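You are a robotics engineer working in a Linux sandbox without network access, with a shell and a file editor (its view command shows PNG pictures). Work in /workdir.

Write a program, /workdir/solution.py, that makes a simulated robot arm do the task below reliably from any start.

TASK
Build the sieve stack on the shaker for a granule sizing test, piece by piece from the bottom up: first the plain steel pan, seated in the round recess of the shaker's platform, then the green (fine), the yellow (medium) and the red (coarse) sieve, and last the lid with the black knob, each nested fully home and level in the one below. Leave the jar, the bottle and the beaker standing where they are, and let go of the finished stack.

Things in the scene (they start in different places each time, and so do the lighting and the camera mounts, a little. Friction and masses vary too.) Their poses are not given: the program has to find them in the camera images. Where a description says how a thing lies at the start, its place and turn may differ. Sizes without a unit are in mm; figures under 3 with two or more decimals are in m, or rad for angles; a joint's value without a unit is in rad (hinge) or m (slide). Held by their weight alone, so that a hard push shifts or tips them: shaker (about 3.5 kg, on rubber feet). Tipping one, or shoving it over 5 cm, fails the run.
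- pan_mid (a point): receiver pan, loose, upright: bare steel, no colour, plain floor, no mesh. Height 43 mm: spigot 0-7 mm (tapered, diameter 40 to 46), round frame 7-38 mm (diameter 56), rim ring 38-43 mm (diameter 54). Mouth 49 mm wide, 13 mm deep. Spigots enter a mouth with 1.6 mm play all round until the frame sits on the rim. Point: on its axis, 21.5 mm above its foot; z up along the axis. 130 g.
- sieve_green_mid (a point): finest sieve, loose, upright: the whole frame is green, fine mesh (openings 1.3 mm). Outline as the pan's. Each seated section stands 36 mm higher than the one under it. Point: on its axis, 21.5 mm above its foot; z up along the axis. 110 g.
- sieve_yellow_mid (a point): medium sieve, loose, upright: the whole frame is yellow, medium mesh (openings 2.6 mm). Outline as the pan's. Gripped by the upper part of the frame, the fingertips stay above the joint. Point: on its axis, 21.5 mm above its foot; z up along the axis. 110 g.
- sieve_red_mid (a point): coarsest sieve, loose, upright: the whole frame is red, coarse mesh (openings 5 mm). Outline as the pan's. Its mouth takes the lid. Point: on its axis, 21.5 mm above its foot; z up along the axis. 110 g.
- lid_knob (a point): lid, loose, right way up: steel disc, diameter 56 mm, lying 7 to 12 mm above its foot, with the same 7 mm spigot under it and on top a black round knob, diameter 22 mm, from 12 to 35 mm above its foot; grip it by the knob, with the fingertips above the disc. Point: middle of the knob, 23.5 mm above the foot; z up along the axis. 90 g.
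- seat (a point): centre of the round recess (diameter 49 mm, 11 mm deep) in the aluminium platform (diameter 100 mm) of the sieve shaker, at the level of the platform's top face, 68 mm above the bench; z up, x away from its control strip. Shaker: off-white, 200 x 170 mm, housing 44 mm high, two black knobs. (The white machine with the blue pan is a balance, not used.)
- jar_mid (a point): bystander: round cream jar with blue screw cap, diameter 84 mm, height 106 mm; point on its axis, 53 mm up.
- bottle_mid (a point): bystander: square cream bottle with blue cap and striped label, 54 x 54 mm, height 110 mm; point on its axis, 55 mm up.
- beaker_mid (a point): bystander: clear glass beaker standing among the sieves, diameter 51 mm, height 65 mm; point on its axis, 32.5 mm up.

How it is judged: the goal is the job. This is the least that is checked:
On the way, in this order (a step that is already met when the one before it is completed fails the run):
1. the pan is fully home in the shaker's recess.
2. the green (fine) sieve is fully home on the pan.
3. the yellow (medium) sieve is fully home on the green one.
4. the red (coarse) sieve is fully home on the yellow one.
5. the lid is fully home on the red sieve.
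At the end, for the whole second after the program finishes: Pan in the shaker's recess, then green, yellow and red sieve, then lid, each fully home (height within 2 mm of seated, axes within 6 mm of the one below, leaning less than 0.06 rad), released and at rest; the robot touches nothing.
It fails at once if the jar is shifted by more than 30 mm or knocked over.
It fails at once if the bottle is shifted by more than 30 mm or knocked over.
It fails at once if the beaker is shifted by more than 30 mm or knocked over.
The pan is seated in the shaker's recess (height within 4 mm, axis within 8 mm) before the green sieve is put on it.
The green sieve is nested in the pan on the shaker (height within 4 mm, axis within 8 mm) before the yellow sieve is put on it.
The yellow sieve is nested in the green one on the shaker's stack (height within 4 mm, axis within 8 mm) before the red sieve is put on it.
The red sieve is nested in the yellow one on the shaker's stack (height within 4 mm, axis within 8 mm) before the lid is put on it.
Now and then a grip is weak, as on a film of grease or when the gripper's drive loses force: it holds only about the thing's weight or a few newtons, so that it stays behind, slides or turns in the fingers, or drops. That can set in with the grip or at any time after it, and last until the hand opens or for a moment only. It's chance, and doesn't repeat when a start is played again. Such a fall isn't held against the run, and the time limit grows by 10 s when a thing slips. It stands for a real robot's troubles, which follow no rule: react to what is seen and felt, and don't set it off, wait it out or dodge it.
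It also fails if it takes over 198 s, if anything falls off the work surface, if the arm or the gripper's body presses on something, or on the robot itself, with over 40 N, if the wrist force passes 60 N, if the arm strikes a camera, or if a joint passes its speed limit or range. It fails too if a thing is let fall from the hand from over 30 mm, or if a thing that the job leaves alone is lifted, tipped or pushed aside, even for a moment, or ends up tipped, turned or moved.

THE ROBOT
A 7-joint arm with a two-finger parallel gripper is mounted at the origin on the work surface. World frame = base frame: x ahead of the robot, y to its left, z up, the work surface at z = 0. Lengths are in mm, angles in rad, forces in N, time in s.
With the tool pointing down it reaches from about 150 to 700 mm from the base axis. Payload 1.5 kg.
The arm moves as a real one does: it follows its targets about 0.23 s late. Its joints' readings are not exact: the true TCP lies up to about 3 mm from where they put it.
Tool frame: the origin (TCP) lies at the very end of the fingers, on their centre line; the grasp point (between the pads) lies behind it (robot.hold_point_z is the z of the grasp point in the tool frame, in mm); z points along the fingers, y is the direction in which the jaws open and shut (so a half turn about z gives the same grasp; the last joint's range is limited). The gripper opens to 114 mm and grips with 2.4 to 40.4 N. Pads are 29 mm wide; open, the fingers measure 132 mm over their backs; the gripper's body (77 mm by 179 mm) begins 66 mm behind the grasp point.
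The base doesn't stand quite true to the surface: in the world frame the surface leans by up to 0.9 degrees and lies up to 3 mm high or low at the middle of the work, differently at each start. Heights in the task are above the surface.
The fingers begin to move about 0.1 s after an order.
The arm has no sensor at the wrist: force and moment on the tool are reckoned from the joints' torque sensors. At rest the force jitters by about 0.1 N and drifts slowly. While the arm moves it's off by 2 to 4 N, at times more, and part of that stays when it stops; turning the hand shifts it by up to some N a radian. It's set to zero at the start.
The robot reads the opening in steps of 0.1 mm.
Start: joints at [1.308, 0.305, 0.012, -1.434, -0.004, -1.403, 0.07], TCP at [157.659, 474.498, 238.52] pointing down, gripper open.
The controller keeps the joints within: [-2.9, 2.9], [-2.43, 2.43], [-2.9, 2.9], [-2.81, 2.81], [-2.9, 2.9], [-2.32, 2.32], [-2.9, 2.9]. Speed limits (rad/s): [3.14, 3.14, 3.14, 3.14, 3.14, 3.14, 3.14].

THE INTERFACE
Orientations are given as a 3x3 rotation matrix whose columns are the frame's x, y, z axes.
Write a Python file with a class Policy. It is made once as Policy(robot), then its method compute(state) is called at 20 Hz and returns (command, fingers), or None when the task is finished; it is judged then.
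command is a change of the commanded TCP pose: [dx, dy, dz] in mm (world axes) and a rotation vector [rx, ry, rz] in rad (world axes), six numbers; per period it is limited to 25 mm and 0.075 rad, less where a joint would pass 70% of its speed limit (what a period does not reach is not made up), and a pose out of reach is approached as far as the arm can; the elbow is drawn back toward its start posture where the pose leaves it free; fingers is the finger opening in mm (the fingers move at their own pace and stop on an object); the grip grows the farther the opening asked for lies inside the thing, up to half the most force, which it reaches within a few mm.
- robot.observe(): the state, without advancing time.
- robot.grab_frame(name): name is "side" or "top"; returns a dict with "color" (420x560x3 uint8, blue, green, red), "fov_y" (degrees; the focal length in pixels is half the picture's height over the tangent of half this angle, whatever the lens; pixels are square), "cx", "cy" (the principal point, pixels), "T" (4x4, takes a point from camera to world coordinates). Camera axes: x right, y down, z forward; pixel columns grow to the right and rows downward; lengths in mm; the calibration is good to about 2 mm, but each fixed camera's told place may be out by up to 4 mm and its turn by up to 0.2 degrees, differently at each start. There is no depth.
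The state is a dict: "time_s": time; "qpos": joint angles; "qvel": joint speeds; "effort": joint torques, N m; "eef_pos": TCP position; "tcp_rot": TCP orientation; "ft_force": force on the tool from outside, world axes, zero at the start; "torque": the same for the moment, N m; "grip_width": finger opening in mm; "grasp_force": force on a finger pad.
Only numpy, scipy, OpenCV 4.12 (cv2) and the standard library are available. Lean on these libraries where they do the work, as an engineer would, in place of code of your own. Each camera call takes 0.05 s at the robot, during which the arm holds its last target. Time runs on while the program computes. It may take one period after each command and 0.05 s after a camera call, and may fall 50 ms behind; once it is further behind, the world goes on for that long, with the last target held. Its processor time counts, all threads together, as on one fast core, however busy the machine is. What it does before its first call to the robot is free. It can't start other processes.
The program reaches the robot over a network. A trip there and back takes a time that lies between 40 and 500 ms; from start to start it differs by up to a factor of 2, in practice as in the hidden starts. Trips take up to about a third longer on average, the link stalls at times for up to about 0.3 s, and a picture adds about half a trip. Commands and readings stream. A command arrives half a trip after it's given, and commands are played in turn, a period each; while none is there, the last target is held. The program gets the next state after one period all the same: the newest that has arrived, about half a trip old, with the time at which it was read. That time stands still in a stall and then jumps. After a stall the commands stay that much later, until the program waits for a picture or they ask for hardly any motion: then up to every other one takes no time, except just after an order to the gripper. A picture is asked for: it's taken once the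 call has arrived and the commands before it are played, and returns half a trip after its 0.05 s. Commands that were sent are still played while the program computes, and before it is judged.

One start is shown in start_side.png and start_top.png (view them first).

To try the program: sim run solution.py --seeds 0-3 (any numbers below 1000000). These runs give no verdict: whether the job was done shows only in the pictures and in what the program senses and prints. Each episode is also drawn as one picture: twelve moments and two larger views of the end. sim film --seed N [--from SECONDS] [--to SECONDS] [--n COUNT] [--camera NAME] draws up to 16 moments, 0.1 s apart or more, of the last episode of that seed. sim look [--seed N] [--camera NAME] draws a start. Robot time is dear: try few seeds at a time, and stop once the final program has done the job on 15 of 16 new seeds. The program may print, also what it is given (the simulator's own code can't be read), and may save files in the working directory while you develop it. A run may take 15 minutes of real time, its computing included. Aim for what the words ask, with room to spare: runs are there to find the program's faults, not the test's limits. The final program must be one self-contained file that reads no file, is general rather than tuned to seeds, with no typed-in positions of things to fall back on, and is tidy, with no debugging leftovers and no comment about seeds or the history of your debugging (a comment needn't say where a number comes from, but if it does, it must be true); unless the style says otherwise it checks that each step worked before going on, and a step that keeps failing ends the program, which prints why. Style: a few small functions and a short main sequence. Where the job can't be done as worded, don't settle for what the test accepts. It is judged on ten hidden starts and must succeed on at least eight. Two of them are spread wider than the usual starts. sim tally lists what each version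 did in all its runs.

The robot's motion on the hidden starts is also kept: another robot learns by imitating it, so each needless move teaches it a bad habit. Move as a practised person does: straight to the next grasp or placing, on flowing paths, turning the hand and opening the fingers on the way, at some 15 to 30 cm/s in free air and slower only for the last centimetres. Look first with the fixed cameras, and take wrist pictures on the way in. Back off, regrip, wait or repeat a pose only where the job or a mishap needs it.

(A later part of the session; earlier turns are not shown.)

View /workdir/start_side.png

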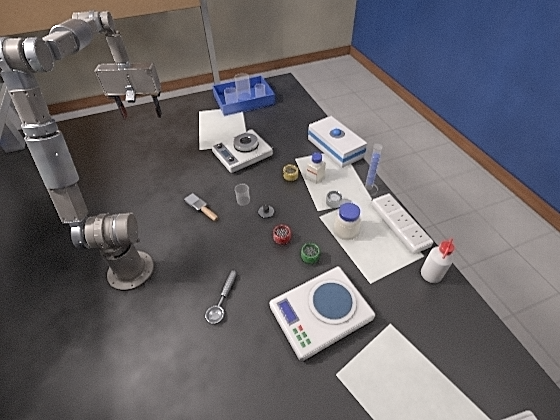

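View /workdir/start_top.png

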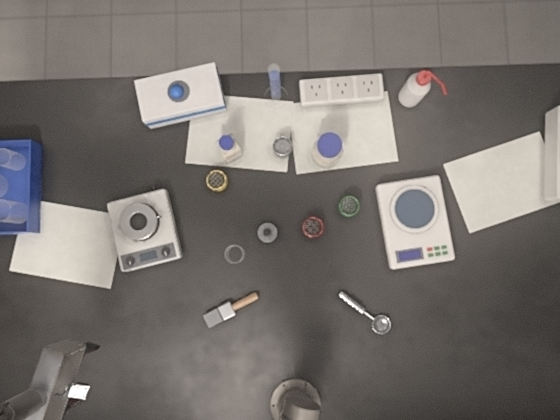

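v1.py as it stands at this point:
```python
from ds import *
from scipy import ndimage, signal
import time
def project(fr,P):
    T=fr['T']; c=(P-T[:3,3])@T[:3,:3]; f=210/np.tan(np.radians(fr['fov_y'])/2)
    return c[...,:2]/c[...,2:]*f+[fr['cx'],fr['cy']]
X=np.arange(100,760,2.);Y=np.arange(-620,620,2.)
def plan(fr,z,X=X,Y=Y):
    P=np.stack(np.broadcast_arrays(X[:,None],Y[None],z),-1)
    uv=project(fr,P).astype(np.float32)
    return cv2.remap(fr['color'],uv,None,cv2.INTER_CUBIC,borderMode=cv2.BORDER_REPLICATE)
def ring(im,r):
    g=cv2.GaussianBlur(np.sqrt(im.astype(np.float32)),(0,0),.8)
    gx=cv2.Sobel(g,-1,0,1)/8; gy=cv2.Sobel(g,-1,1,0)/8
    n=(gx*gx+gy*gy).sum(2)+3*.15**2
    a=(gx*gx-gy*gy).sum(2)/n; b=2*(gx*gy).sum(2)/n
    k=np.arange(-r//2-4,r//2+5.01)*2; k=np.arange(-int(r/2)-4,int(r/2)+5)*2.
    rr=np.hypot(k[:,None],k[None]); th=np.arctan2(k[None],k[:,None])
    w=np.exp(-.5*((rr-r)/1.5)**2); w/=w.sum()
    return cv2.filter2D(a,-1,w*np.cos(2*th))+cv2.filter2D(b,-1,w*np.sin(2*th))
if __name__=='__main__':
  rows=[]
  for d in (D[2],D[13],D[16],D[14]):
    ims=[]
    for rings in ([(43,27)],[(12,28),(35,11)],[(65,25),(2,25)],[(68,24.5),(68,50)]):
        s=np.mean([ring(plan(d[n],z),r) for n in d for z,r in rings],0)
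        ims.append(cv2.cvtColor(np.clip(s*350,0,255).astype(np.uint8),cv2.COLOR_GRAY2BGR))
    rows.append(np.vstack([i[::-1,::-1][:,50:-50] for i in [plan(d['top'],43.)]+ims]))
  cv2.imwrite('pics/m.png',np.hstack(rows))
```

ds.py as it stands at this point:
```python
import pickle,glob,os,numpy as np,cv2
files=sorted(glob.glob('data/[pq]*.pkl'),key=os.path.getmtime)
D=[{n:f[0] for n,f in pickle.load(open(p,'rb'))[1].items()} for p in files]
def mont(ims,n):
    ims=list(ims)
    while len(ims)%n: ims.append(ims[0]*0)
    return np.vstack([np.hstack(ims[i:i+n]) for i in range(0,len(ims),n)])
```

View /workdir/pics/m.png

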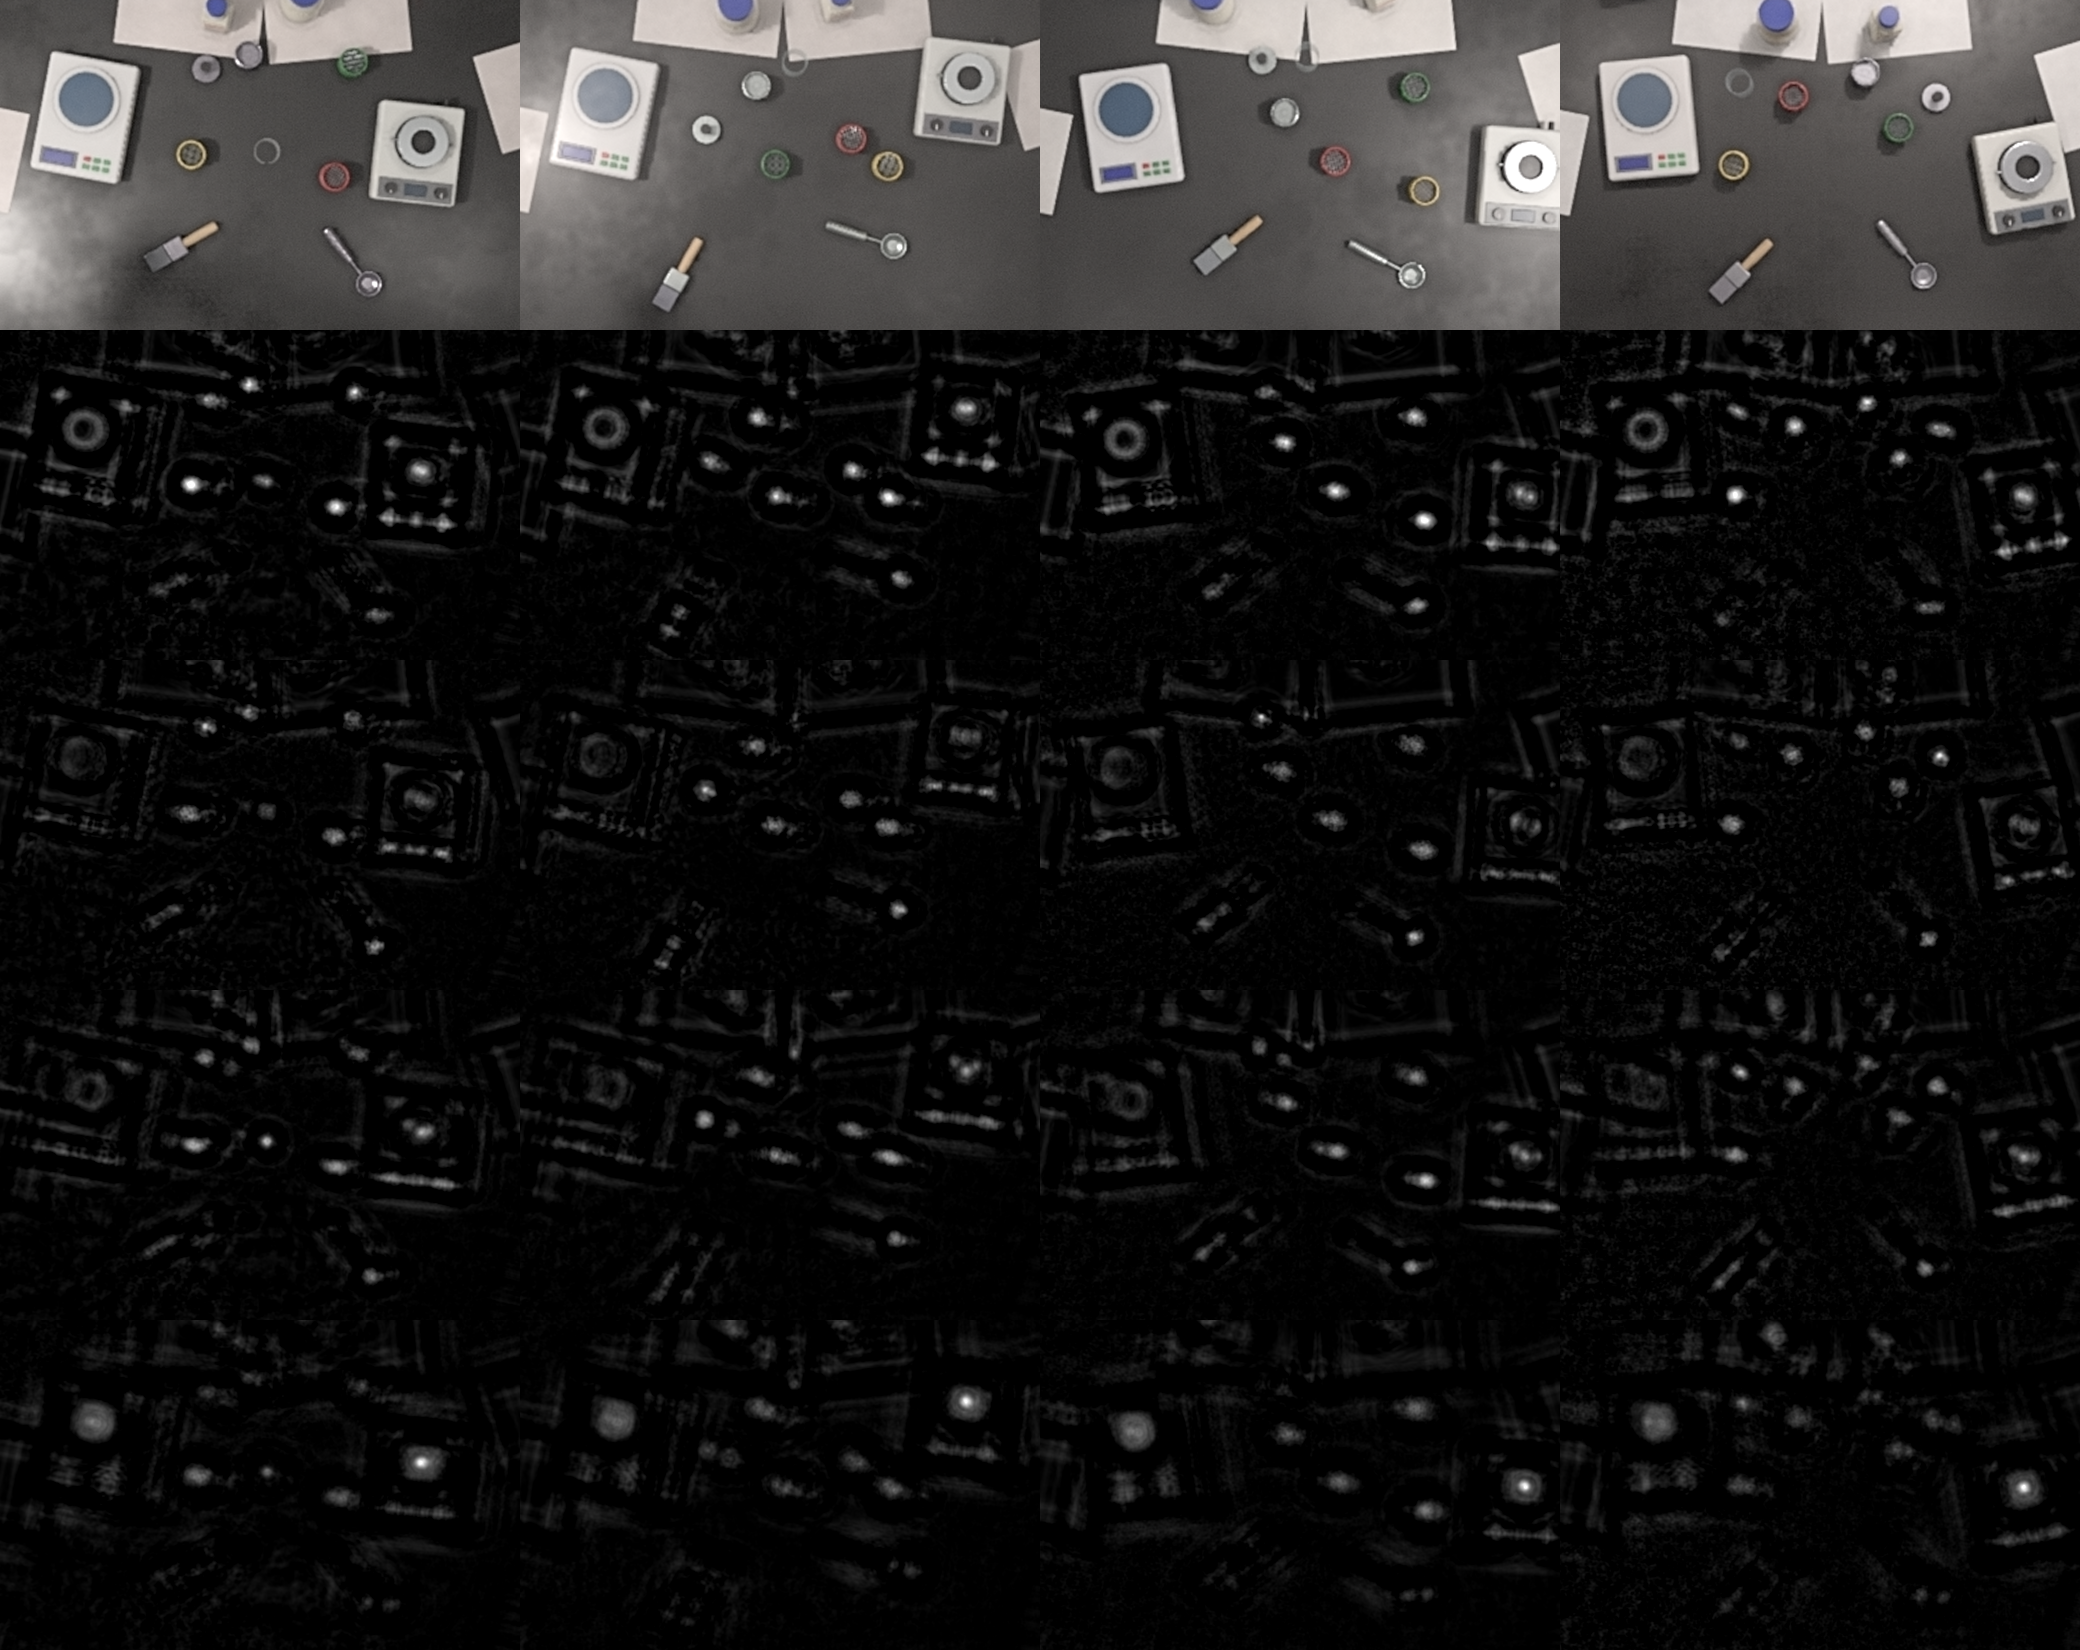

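```bash
cd /workdir; cat > v2.py <<'E'
from v1 import *
X=np.arange(100,860,2.)
rows=[]
for d in (D[2],D[13],D[16],D[14],D[19]):
    s=ring(plan(d['top'],30.,X),26)
    pk=np.argwhere((s==ndimage.maximum_filter(s,31)))
    pk=sorted(pk,key=lambda p:-s[tuple(p)])[:10]
    print([round(float(s[tuple(p)]),2) for p in pk])
    for n in d:
        row=[]
        for i,j in pk:
            uv=project(d[n],np.array([X[i],Y[j],25]))
            row.append(cv2.resize(cv2.getRectSubPix(d[n]['color'],(40,40),tuple(uv.round()+.5)),None,fx=5,fy=5,interpolation=cv2.INTER_CUBIC))
        rows.append(np.hstack(row))
cv2.imwrite('pics/m.png',np.vstack(rows))
E
python3 v2.py
```

View /workdir/pics/m.png

```text
[0.95, 0.87, 0.86, 0.81, 0.78, 0.72, 0.72, 0.61, 0.56, 0.55]
[0.96, 0.93, 0.83, 0.82, 0.72, 0.72, 0.69, 0.6, 0.58, 0.56]
[0.94, 0.84, 0.73, 0.73, 0.73, 0.73, 0.68, 0.6, 0.55, 0.52]
[0.93, 0.92, 0.9, 0.82, 0.79, 0.75, 0.74, 0.73, 0.58, 0.57]
[0.94, 0.93, 0.87, 0.83, 0.77, 0.74, 0.73, 0.71, 0.68, 0.52]
```

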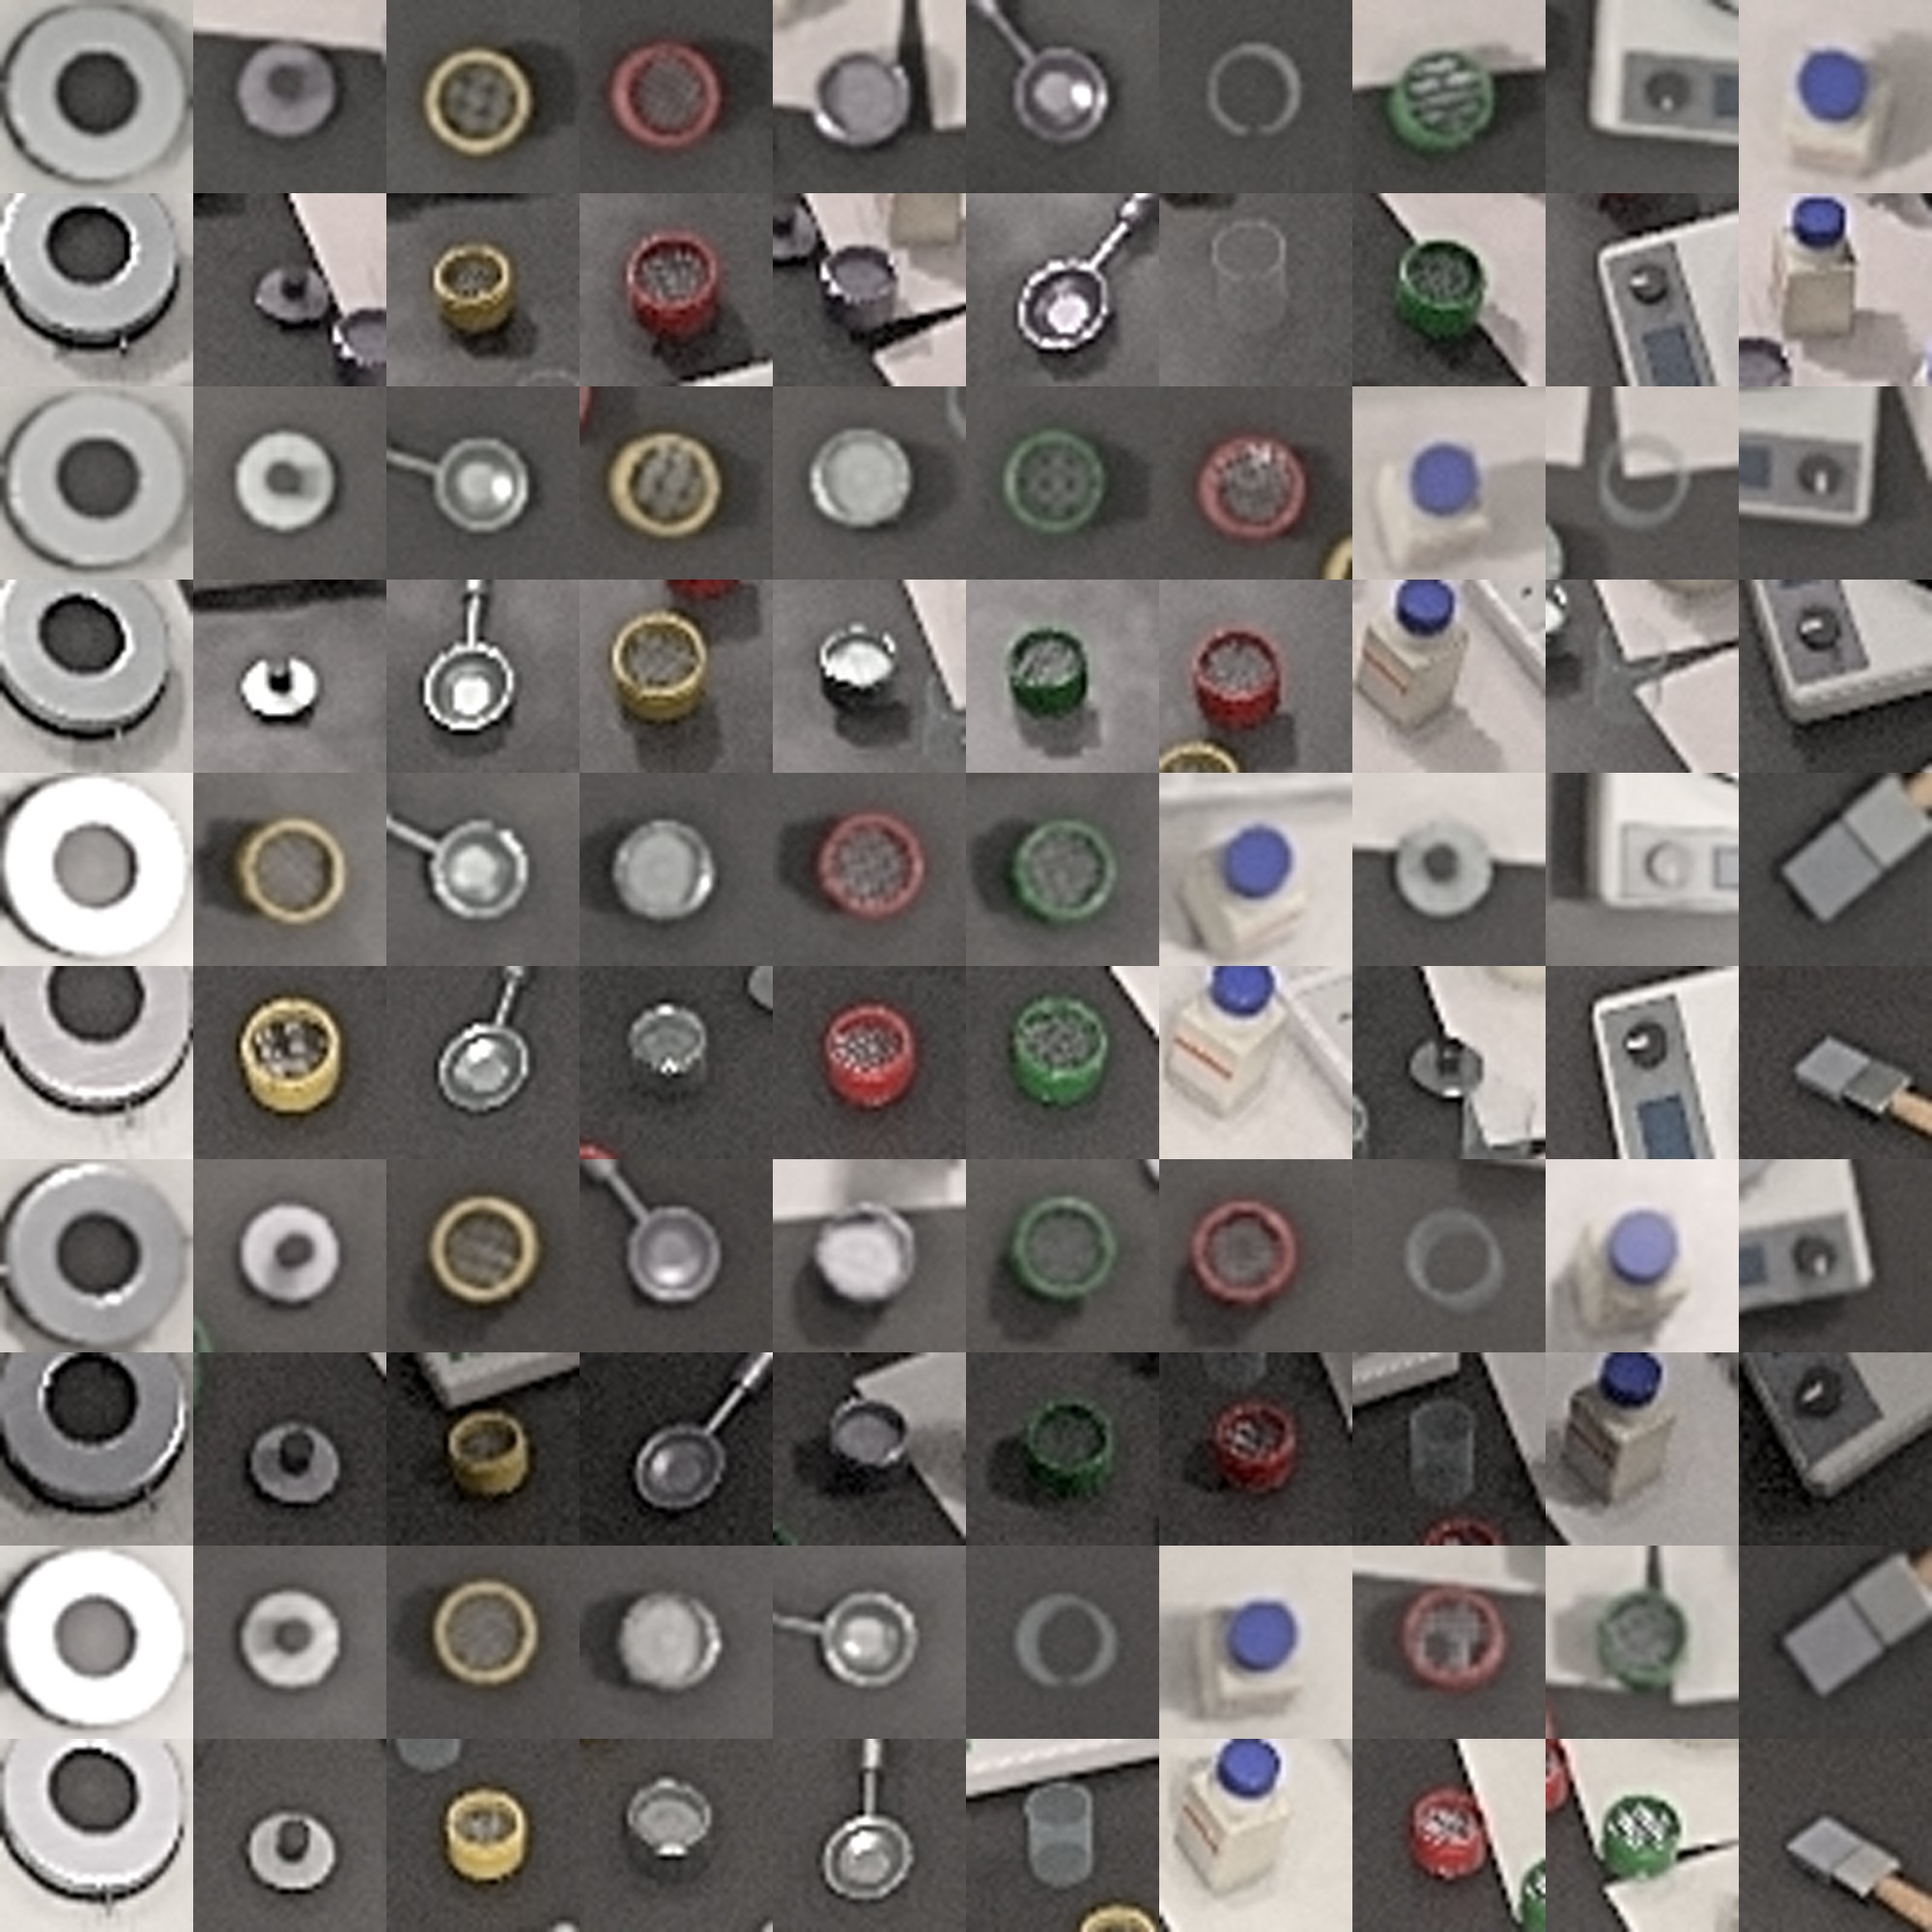

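```bash
cd /workdir; cat > vis.py <<'E'
import cv2
import numpy as np
from scipy import ndimage
from scipy.optimize import least_squares
from scipy.spatial.transform import Rotation
cv2.setNumThreads(1)

CELL = 2.5
GRID_X, GRID_Y = np.arange(80, 900, CELL), np.arange(-640, 640, CELL)
GRID = np.stack(np.meshgrid(GRID_X, GRID_Y, indexing="ij"), -1)
TINT = {"green": (-.3, 1, -.7), "yellow": (-1, .4, .6), "red": (-.3, -.7, 1), "blue": (1, -.6, -.4)}
# Visible surfaces in painting order: (radius, bottom, top, drawn only inside the surface before it).
SECTION = [(28, 7, 38, 0), (27, 43, 43, 0), (24.5, 43, 43, 0), (24.5, 30, 30, 1)]
SHAPE = {"pan": SECTION, "green": SECTION, "yellow": SECTION, "red": SECTION,
         "lid": [(28, 7, 12, 0), (28, 12, 12, 0), (11, 12, 35, 0)],
         "seat": [(50, 68, 68, 0), (24.5, 68, 68, 0), (24.5, 57, 57, 1)],
         "jar": [(33, 90, 106, 0), (33, 106, 106, 0)], "bottle": [(19, 94, 110, 0), (19, 110, 110, 0)]}

def focal(frame):
    return frame["color"].shape[0] / 2 / np.tan(np.radians(frame["fov_y"]) / 2)

def project(frame, points):
    local = (points - frame["T"][:3, 3]) @ frame["T"][:3, :3]
    return local[..., :2] / local[..., 2:] * focal(frame) + (frame["cx"], frame["cy"])

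def plan_view(frame, z):
    T, f = frame["T"], focal(frame)
    camera = np.array([[f, 0, frame["cx"]], [0, f, frame["cy"]], [0, 0, 1]])
    cells = np.column_stack([(0, CELL, 0), (CELL, 0, 0), (GRID_X[0], GRID_Y[0], z) - T[:3, 3]])
    return cv2.warpPerspective(np.sqrt(frame["color"].astype(np.float32)), camera @ T[:3, :3].T @ cells,
                               GRID.shape[1::-1], flags=cv2.INTER_LINEAR | cv2.WARP_INVERSE_MAP,
                               borderMode=cv2.BORDER_REPLICATE)

def band(inner, outer):
    k = np.arange(-int(outer / CELL) - 1, int(outer / CELL) + 2) * CELL
    r = np.hypot(k[:, None], k)
    w = np.clip((r - inner) / CELL + .5, 0, 1) * np.clip((outer - r) / CELL + .5, 0, 1)
    return w / w.sum(), np.arctan2(k, k[:, None])

def band_mean(image, inner, outer):
    return cv2.filter2D(image, -1, band(inner, outer)[0])

def ring_score(view, radius):
    gx, gy = cv2.Scharr(view, -1, 0, 1) / 32, cv2.Scharr(view, -1, 1, 0) / 32
    total = lambda a: cv2.transform(a, np.ones((1, 3)))
    xx, yy, xy = total(gx * gx), total(gy * gy), total(gx * gy)
    norm = xx + yy + .1
    w, angle = band(radius - 2, radius + 2)
    return cv2.filter2D((xx - yy) / norm, -1, w * np.cos(2 * angle)) + cv2.filter2D(2 * xy / norm, -1, w * np.sin(2 * angle))

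def tint(view, colour):
    b, g, r = cv2.split(view)
    return {"green": g - np.maximum(b, r), "red": r - g - np.abs(g - b), "yellow": g - b - .7 * np.abs(r - g),
            "blue": b - g - 2 * np.abs(g - r)}[colour]

def score_maps(frames):
    views = {z: [plan_view(f, z) for f in frames] for z in (2, 12, 33, 43, 66, 108)}
    def ring(z, r):
        return [np.clip(ring_score(v, r), 0, 1) for v in views[z]]
    def both(maps):
        return np.sqrt(np.clip(maps[0], 0, None) * np.clip(ndimage.maximum_filter(maps[1], 5), 0, None))
    def spot(images, inner, outer):
        return both([band_mean(i, *inner) - band_mean(i, *outer) for i in images])
    grey = lambda z: [cv2.cvtColor(v, cv2.COLOR_BGR2GRAY) for v in views[z]]
    rim = both(ring(43, 26.5))
    maps = {}
    maps["seat"] = both(ring(66, 24.5)) * both(ring(66, 50)) * np.tanh(spot(grey(66), (28, 46), (-9, 21)))
    blue = [np.clip(tint(v, "blue"), 0, 2) / 2 for v in views[108]]
    maps["jar"] = spot(blue, (-9, 30), (38, 52)) * both(ring(108, 33))
    maps["bottle"] = spot(blue, (-9, 17), (23, 36)) * both(ring(108, 19))
    for c in ("green", "yellow", "red"):
        maps[c] = rim * np.tanh(spot([tint(v, c) for v in views[43]], (22, 28), (-9, 12)))
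    knob = spot(grey(33)[:1] * 2, (16, 24), (-9, 9))
    maps["lid"] = both(ring(12, 28)) * np.sqrt(both(ring(33, 11))) * np.tanh(knob)
    floor = band_mean(grey(33)[0], -9, 18) - cv2.erode(band_mean(grey(33)[0], -9, 4), np.ones((31, 31)))
    maps["pan"] = rim * np.tanh(floor / 1.5)
    maps["beaker"] = np.sqrt(both(ring(66, 25)) * ring(2, 25)[0])
    return maps

RADIUS = {"seat": 110, "jar": 60, "bottle": 50}
def detect(frames, log=None):
    found, free = {}, np.ones(GRID.shape[:2], bool)
    for name, score in score_maps(frames).items():
        cell = np.unravel_index(np.argmax(score * free), free.shape)
        found[name] = GRID[cell]
        free &= np.linalg.norm(GRID - GRID[cell], axis=-1) > RADIUS.get(name, 45)
        if log is not None: log[name] = (score[cell], (score * free).max(), GRID[np.unravel_index(np.argmax(score * free), free.shape)])
    return found

def fit_outline(frame, name, foot, debug=False):
    """Slide the thing's outline over the picture; return the pixel of its foot point and the misfit."""
    shape, eye = SHAPE[name], frame["T"][:3, 3]
    for _ in range(2):
        mid = foot + (0, 0, (shape[0][1] + shape[0][2]) / 2)
        pixel = np.linalg.norm(mid - eye) / focal(frame)
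        centre = project(frame, mid)
        reach = int((shape[0][0] + 24) / pixel)
        offsets = np.mgrid[-reach:reach + 1, -reach:reach + 1].reshape(2, -1).T
        uv = np.clip(offsets + centre.round().astype(int), 0, np.array(frame["color"].shape[1::-1]) - 1)
        rays = np.c_[(uv - (frame["cx"], frame["cy"])) / focal(frame), np.ones(len(uv))] @ frame["T"][:3, :3].T
        slope = rays[:, :2] / rays[:, 2:]
        base = eye[:2] + slope * (foot[2] - eye[2])
        def depth_inside(xy, radius, z0, z1):
            z = np.clip(((xy - base) * slope).sum(1) / ((slope ** 2).sum(1) + 1e-9), z0, z1)
            off = base + slope * z[:, None] - xy
            dist = np.hypot(*off.T) + 1e-9
            return (radius - dist) / pixel / np.sqrt(1 + ((off * slope).sum(1) / dist) ** 2)
        keep = np.max([depth_inside(foot[:2], *s[:3]) for s in shape], 0) > (-3 if name != "seat" else 1.5)
        uv, slope, base = uv[keep], slope[keep], base[keep]
        b, g, r = frame["color"][uv[:, 1], uv[:, 0]].T.astype(float)
        grey = (b + g + r) / 3
        values = np.c_[grey * (1 if name in ("pan", "lid", "seat") else .2), r - g, (r + g) / 2 - b]
        angle = np.arctan2(*(uv - centre).T)
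        waves = np.column_stack([np.ones(len(uv))] + [w(k * angle) for k in range(1, 5) for w in (np.cos, np.sin)])
        def misfit(xy):
            layers, cover = [np.ones(len(uv))], 1
            for radius, z0, z1, inside in shape:
                cover = (.5 + .5 * np.tanh(depth_inside(xy, radius, z0, z1) / BLUR)) * (cover if inside else 1)
                layers = [layer * (1 - cover) for layer in layers] + [cover]
            basis = np.hstack([layers[0][:, None] * waves] + [l[:, None] * waves[:, :NW] for l in layers[1:]])
            colours = np.linalg.solve(basis.T @ basis + .01 * np.eye(basis.shape[1]), basis.T @ values)
            return (values - basis @ colours).ravel()
        fit = least_squares(misfit, foot[:2], loss="soft_l1", f_scale=8, diff_step=None, x_scale=1, max_nfev=12, xtol=1e-4, ftol=1e-4)
        foot = np.r_[fit.x, foot[2]]
    return foot, fit.fun.std() / (values - values.mean(0)).std()
BLUR=.9; NW=3

def adjust(frames, sightings):
    """Bundle adjustment of both camera poses, the bench plane and the things' places."""
    names = list(sightings)
    lift = np.array([(0, 0, SHAPE[n][0][2]) for n in names])
    seen = [project(f, np.array([sightings[n][i] for n in names]) + lift) for i, f in enumerate(frames)]
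    prior = np.r_[np.tile([2, 2, 2, .0015, .0015, .0015], 2), 2, .007, .007]
    def unpack(v):
        error, xy = v[:15] * prior, v[15:].reshape(-1, 2)
        moved = []
        for f, e in zip(frames, error[:12].reshape(2, 6)):
            T = f["T"].copy()
            T[:3, :3], T[:3, 3] = Rotation.from_rotvec(e[3:]).as_matrix() @ T[:3, :3], T[:3, 3] + e[:3]
            moved.append(dict(f, T=T))
        return moved, error[12:], np.c_[xy, error[12] + (xy - (450, 0)) @ error[13:]]
    def misfit(v):
        moved, _, feet = unpack(v)
        e = np.ravel([project(f, feet + lift) - s for f, s in zip(moved, seen)]) / .25
        return np.r_[v[:15], e / (1 + (e / 2) ** 2) ** .25]
    fit = least_squares(misfit, np.r_[np.zeros(15), np.ravel([sightings[n][0][:2] for n in names])])
    moved, plane, feet = unpack(fit.x)
    res = np.array([project(f, feet + lift) - s for f, s in zip(moved, seen)])
    return moved, plane, dict(zip(names, feet)), res
E
cat > t1.py <<'E'
from ds import *
from vis import *
import time
ims=[];L=[]
for k,d in enumerate(D):
    fr=[d['top'],d['side']];log={};t=time.time()
    f=detect(fr,log);L.append(f)
    print(k,' '.join('%s %.2f/%.2f'%(n,*log[n][:2]) for n in log),round(time.time()-t,2))
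    im=d['top']['color'].copy()
    for n,p in f.items():
        u=project(fr[0],np.r_[p,60]); cv2.putText(im,n[:3],(int(u[0])-10,int(u[1])-12),0,.45,(0,255,255),1)
    ims.append(im[90:340,90:490])
cv2.imwrite('pics/m.png',mont(ims,5)); pickle.dump(L,open('data/L.pk','wb'))
E
python3 t1.py
```

View /workdir/pics/m.png

```text
0 seat 0.71/0.12 jar 0.54/0.12 bottle 0.55/0.02 green 0.44/0.28 yellow 0.30/0.27 red 0.56/0.19 lid 0.49/0.34 pan 0.72/0.62 beaker 0.74/0.44 3.06
1 seat 0.69/0.10 jar 0.69/0.17 bottle 0.85/0.05 green 0.42/0.28 yellow 0.42/0.29 red 0.63/0.30 lid 0.56/0.21 pan 0.68/0.46 beaker 0.75/0.38 3.27
2 seat 0.70/0.09 jar 0.78/0.15 bottle 0.78/0.06 green 0.39/0.27 yellow 0.47/0.28 red 0.73/0.28 lid 0.52/0.33 pan 0.70/0.50 beaker 0.68/0.49 3.42
3 seat 0.59/0.10 jar 0.84/0.16 bottle 0.69/0.14 green 0.42/0.30 yellow 0.53/0.30 red 0.64/0.31 lid 0.63/0.25 pan 0.76/0.54 beaker 0.73/0.41 3.0
4 seat 0.76/0.12 jar 0.86/0.14 bottle 0.67/0.10 green 0.43/0.29 yellow 0.49/0.29 red 0.72/0.30 lid 0.59/0.19 pan 0.68/0.56 beaker 0.67/0.39 2.97
5 seat 0.75/0.09 jar 0.50/0.13 bottle 0.64/0.02 green 0.50/0.33 yellow 0.48/0.34 red 0.66/0.33 lid 0.57/0.32 pan 0.67/0.55 beaker 0.47/0.46 3.0
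6 seat 0.55/0.08 jar 0.69/0.14 bottle 0.74/0.14 green 0.31/0.29 yellow 0.44/0.30 red 0.43/0.30 lid 0.71/0.16 pan 0.72/0.68 beaker 0.76/0.46 3.04
7 seat 0.64/0.13 jar 0.76/0.13 bottle 0.60/0.11 green 0.34/0.29 yellow 0.48/0.31 red 0.60/0.30 lid 0.51/0.20 pan 0.73/0.58 beaker 0.71/0.41 3.05
8 seat 0.68/0.07 jar 0.74/0.15 bottle 0.68/0.08 green 0.33/0.31 yellow 0.48/0.31 red 0.71/0.32 lid 0.61/0.25 pan 0.67/0.56 beaker 0.62/0.55 2.94
9 seat 0.72/0.13 jar 0.83/0.15 bottle 0.72/0.03 green 0.25/0.21 yellow 0.49/0.23 red 0.56/0.25 lid 0.43/0.28 pan 0.67/0.56 beaker 0.65/0.44 3.02
10 seat 0.44/0.10 jar 0.86/0.14 bottle 0.80/0.09 green 0.27/0.25 yellow 0.37/0.16 red 0.42/0.25 lid 0.69/0.23 pan 0.62/0.60 beaker 0.69/0.54 3.25
11 seat 0.60/0.13 jar 0.81/0.13 bottle 0.75/0.14 green 0.40/0.28 yellow 0.55/0.29 red 0.52/0.29 lid 0.61/0.22 pan 0.73/0.48 beaker 0.75/0.37 3.36
12 seat 0.80/0.11 jar 0.79/0.17 bottle 0.75/0.04 green 0.46/0.29 yellow 0.41/0.30 red 0.62/0.30 lid 0.48/0.28 pan 0.71/0.52 beaker 0.72/0.56 3.49
13 seat 0.70/0.11 jar 0.81/0.15 bottle 0.79/0.02 green 0.43/0.23 yellow 0.48/0.26 red 0.67/0.28 lid 0.59/0.29 pan 0.61/0.57 beaker 0.46/0.41 3.07
14 seat 0.68/0.13 jar 0.76/0.13 bottle 0.62/0.02 green 0.36/0.33 yellow 0.48/0.36 red 0.60/0.39 lid 0.78/0.28 pan 0.77/0.56 beaker 0.69/0.44 3.08
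15 seat 0.65/0.11 jar 0.69/0.17 bottle 0.66/0.07 green 0.38/0.29 yellow 0.59/0.30 red 0.54/0.31 lid 0.58/0.19 pan 0.79/0.51 beaker 0.71/0.43 3.19
16 seat 0.73/0.09 jar 0.64/0.17 bottle 0.74/0.04 green 0.47/0.34 yellow 0.63/0.34 red 0.68/0.35 lid 0.54/0.21 pan 0.69/0.55 beaker 0.42/0.40 2.8
17 seat 0.69/0.12 jar 0.82/0.15 bottle 0.72/0.07 green 0.37/0.29 yellow 0.39/0.30 red 0.65/0.30 lid 0.54/0.20 pan 0.68/0.53 beaker 0.74/0.46 2.9
18 seat 0.71/0.08 jar 0.82/0.17 bottle 0.77/0.11 green 0.42/0.30 yellow 0.45/0.31 red 0.69/0.30 lid 0.61/0.29 pan 0.68/0.55 beaker 0.68/0.52 3.02
19 seat 0.74/0.08 jar 0.66/0.20 bottle 0.74/0.04 green 0.32/0.29 yellow 0.53/0.22 red 0.57/0.20 lid 0.77/0.30 pan 0.76/0.65 beaker 0.74/0.44 3.05
20 seat 0.67/0.12 jar 0.81/0.18 bottle 0.71/0.02 green 0.34/0.34 yellow 0.56/0.26 red 0.65/0.28 lid 0.52/0.26 pan 0.70/0.65 beaker 0.78/0.51 3.11
21 seat 0.59/0.13 jar 0.51/0.11 bottle 0.45/0.10 green 0.36/0.34 yellow 0.35/0.29 red 0.62/0.29 lid 0.74/0.23 pan 0.73/0.60 beaker 0.57/0.44 3.01
```

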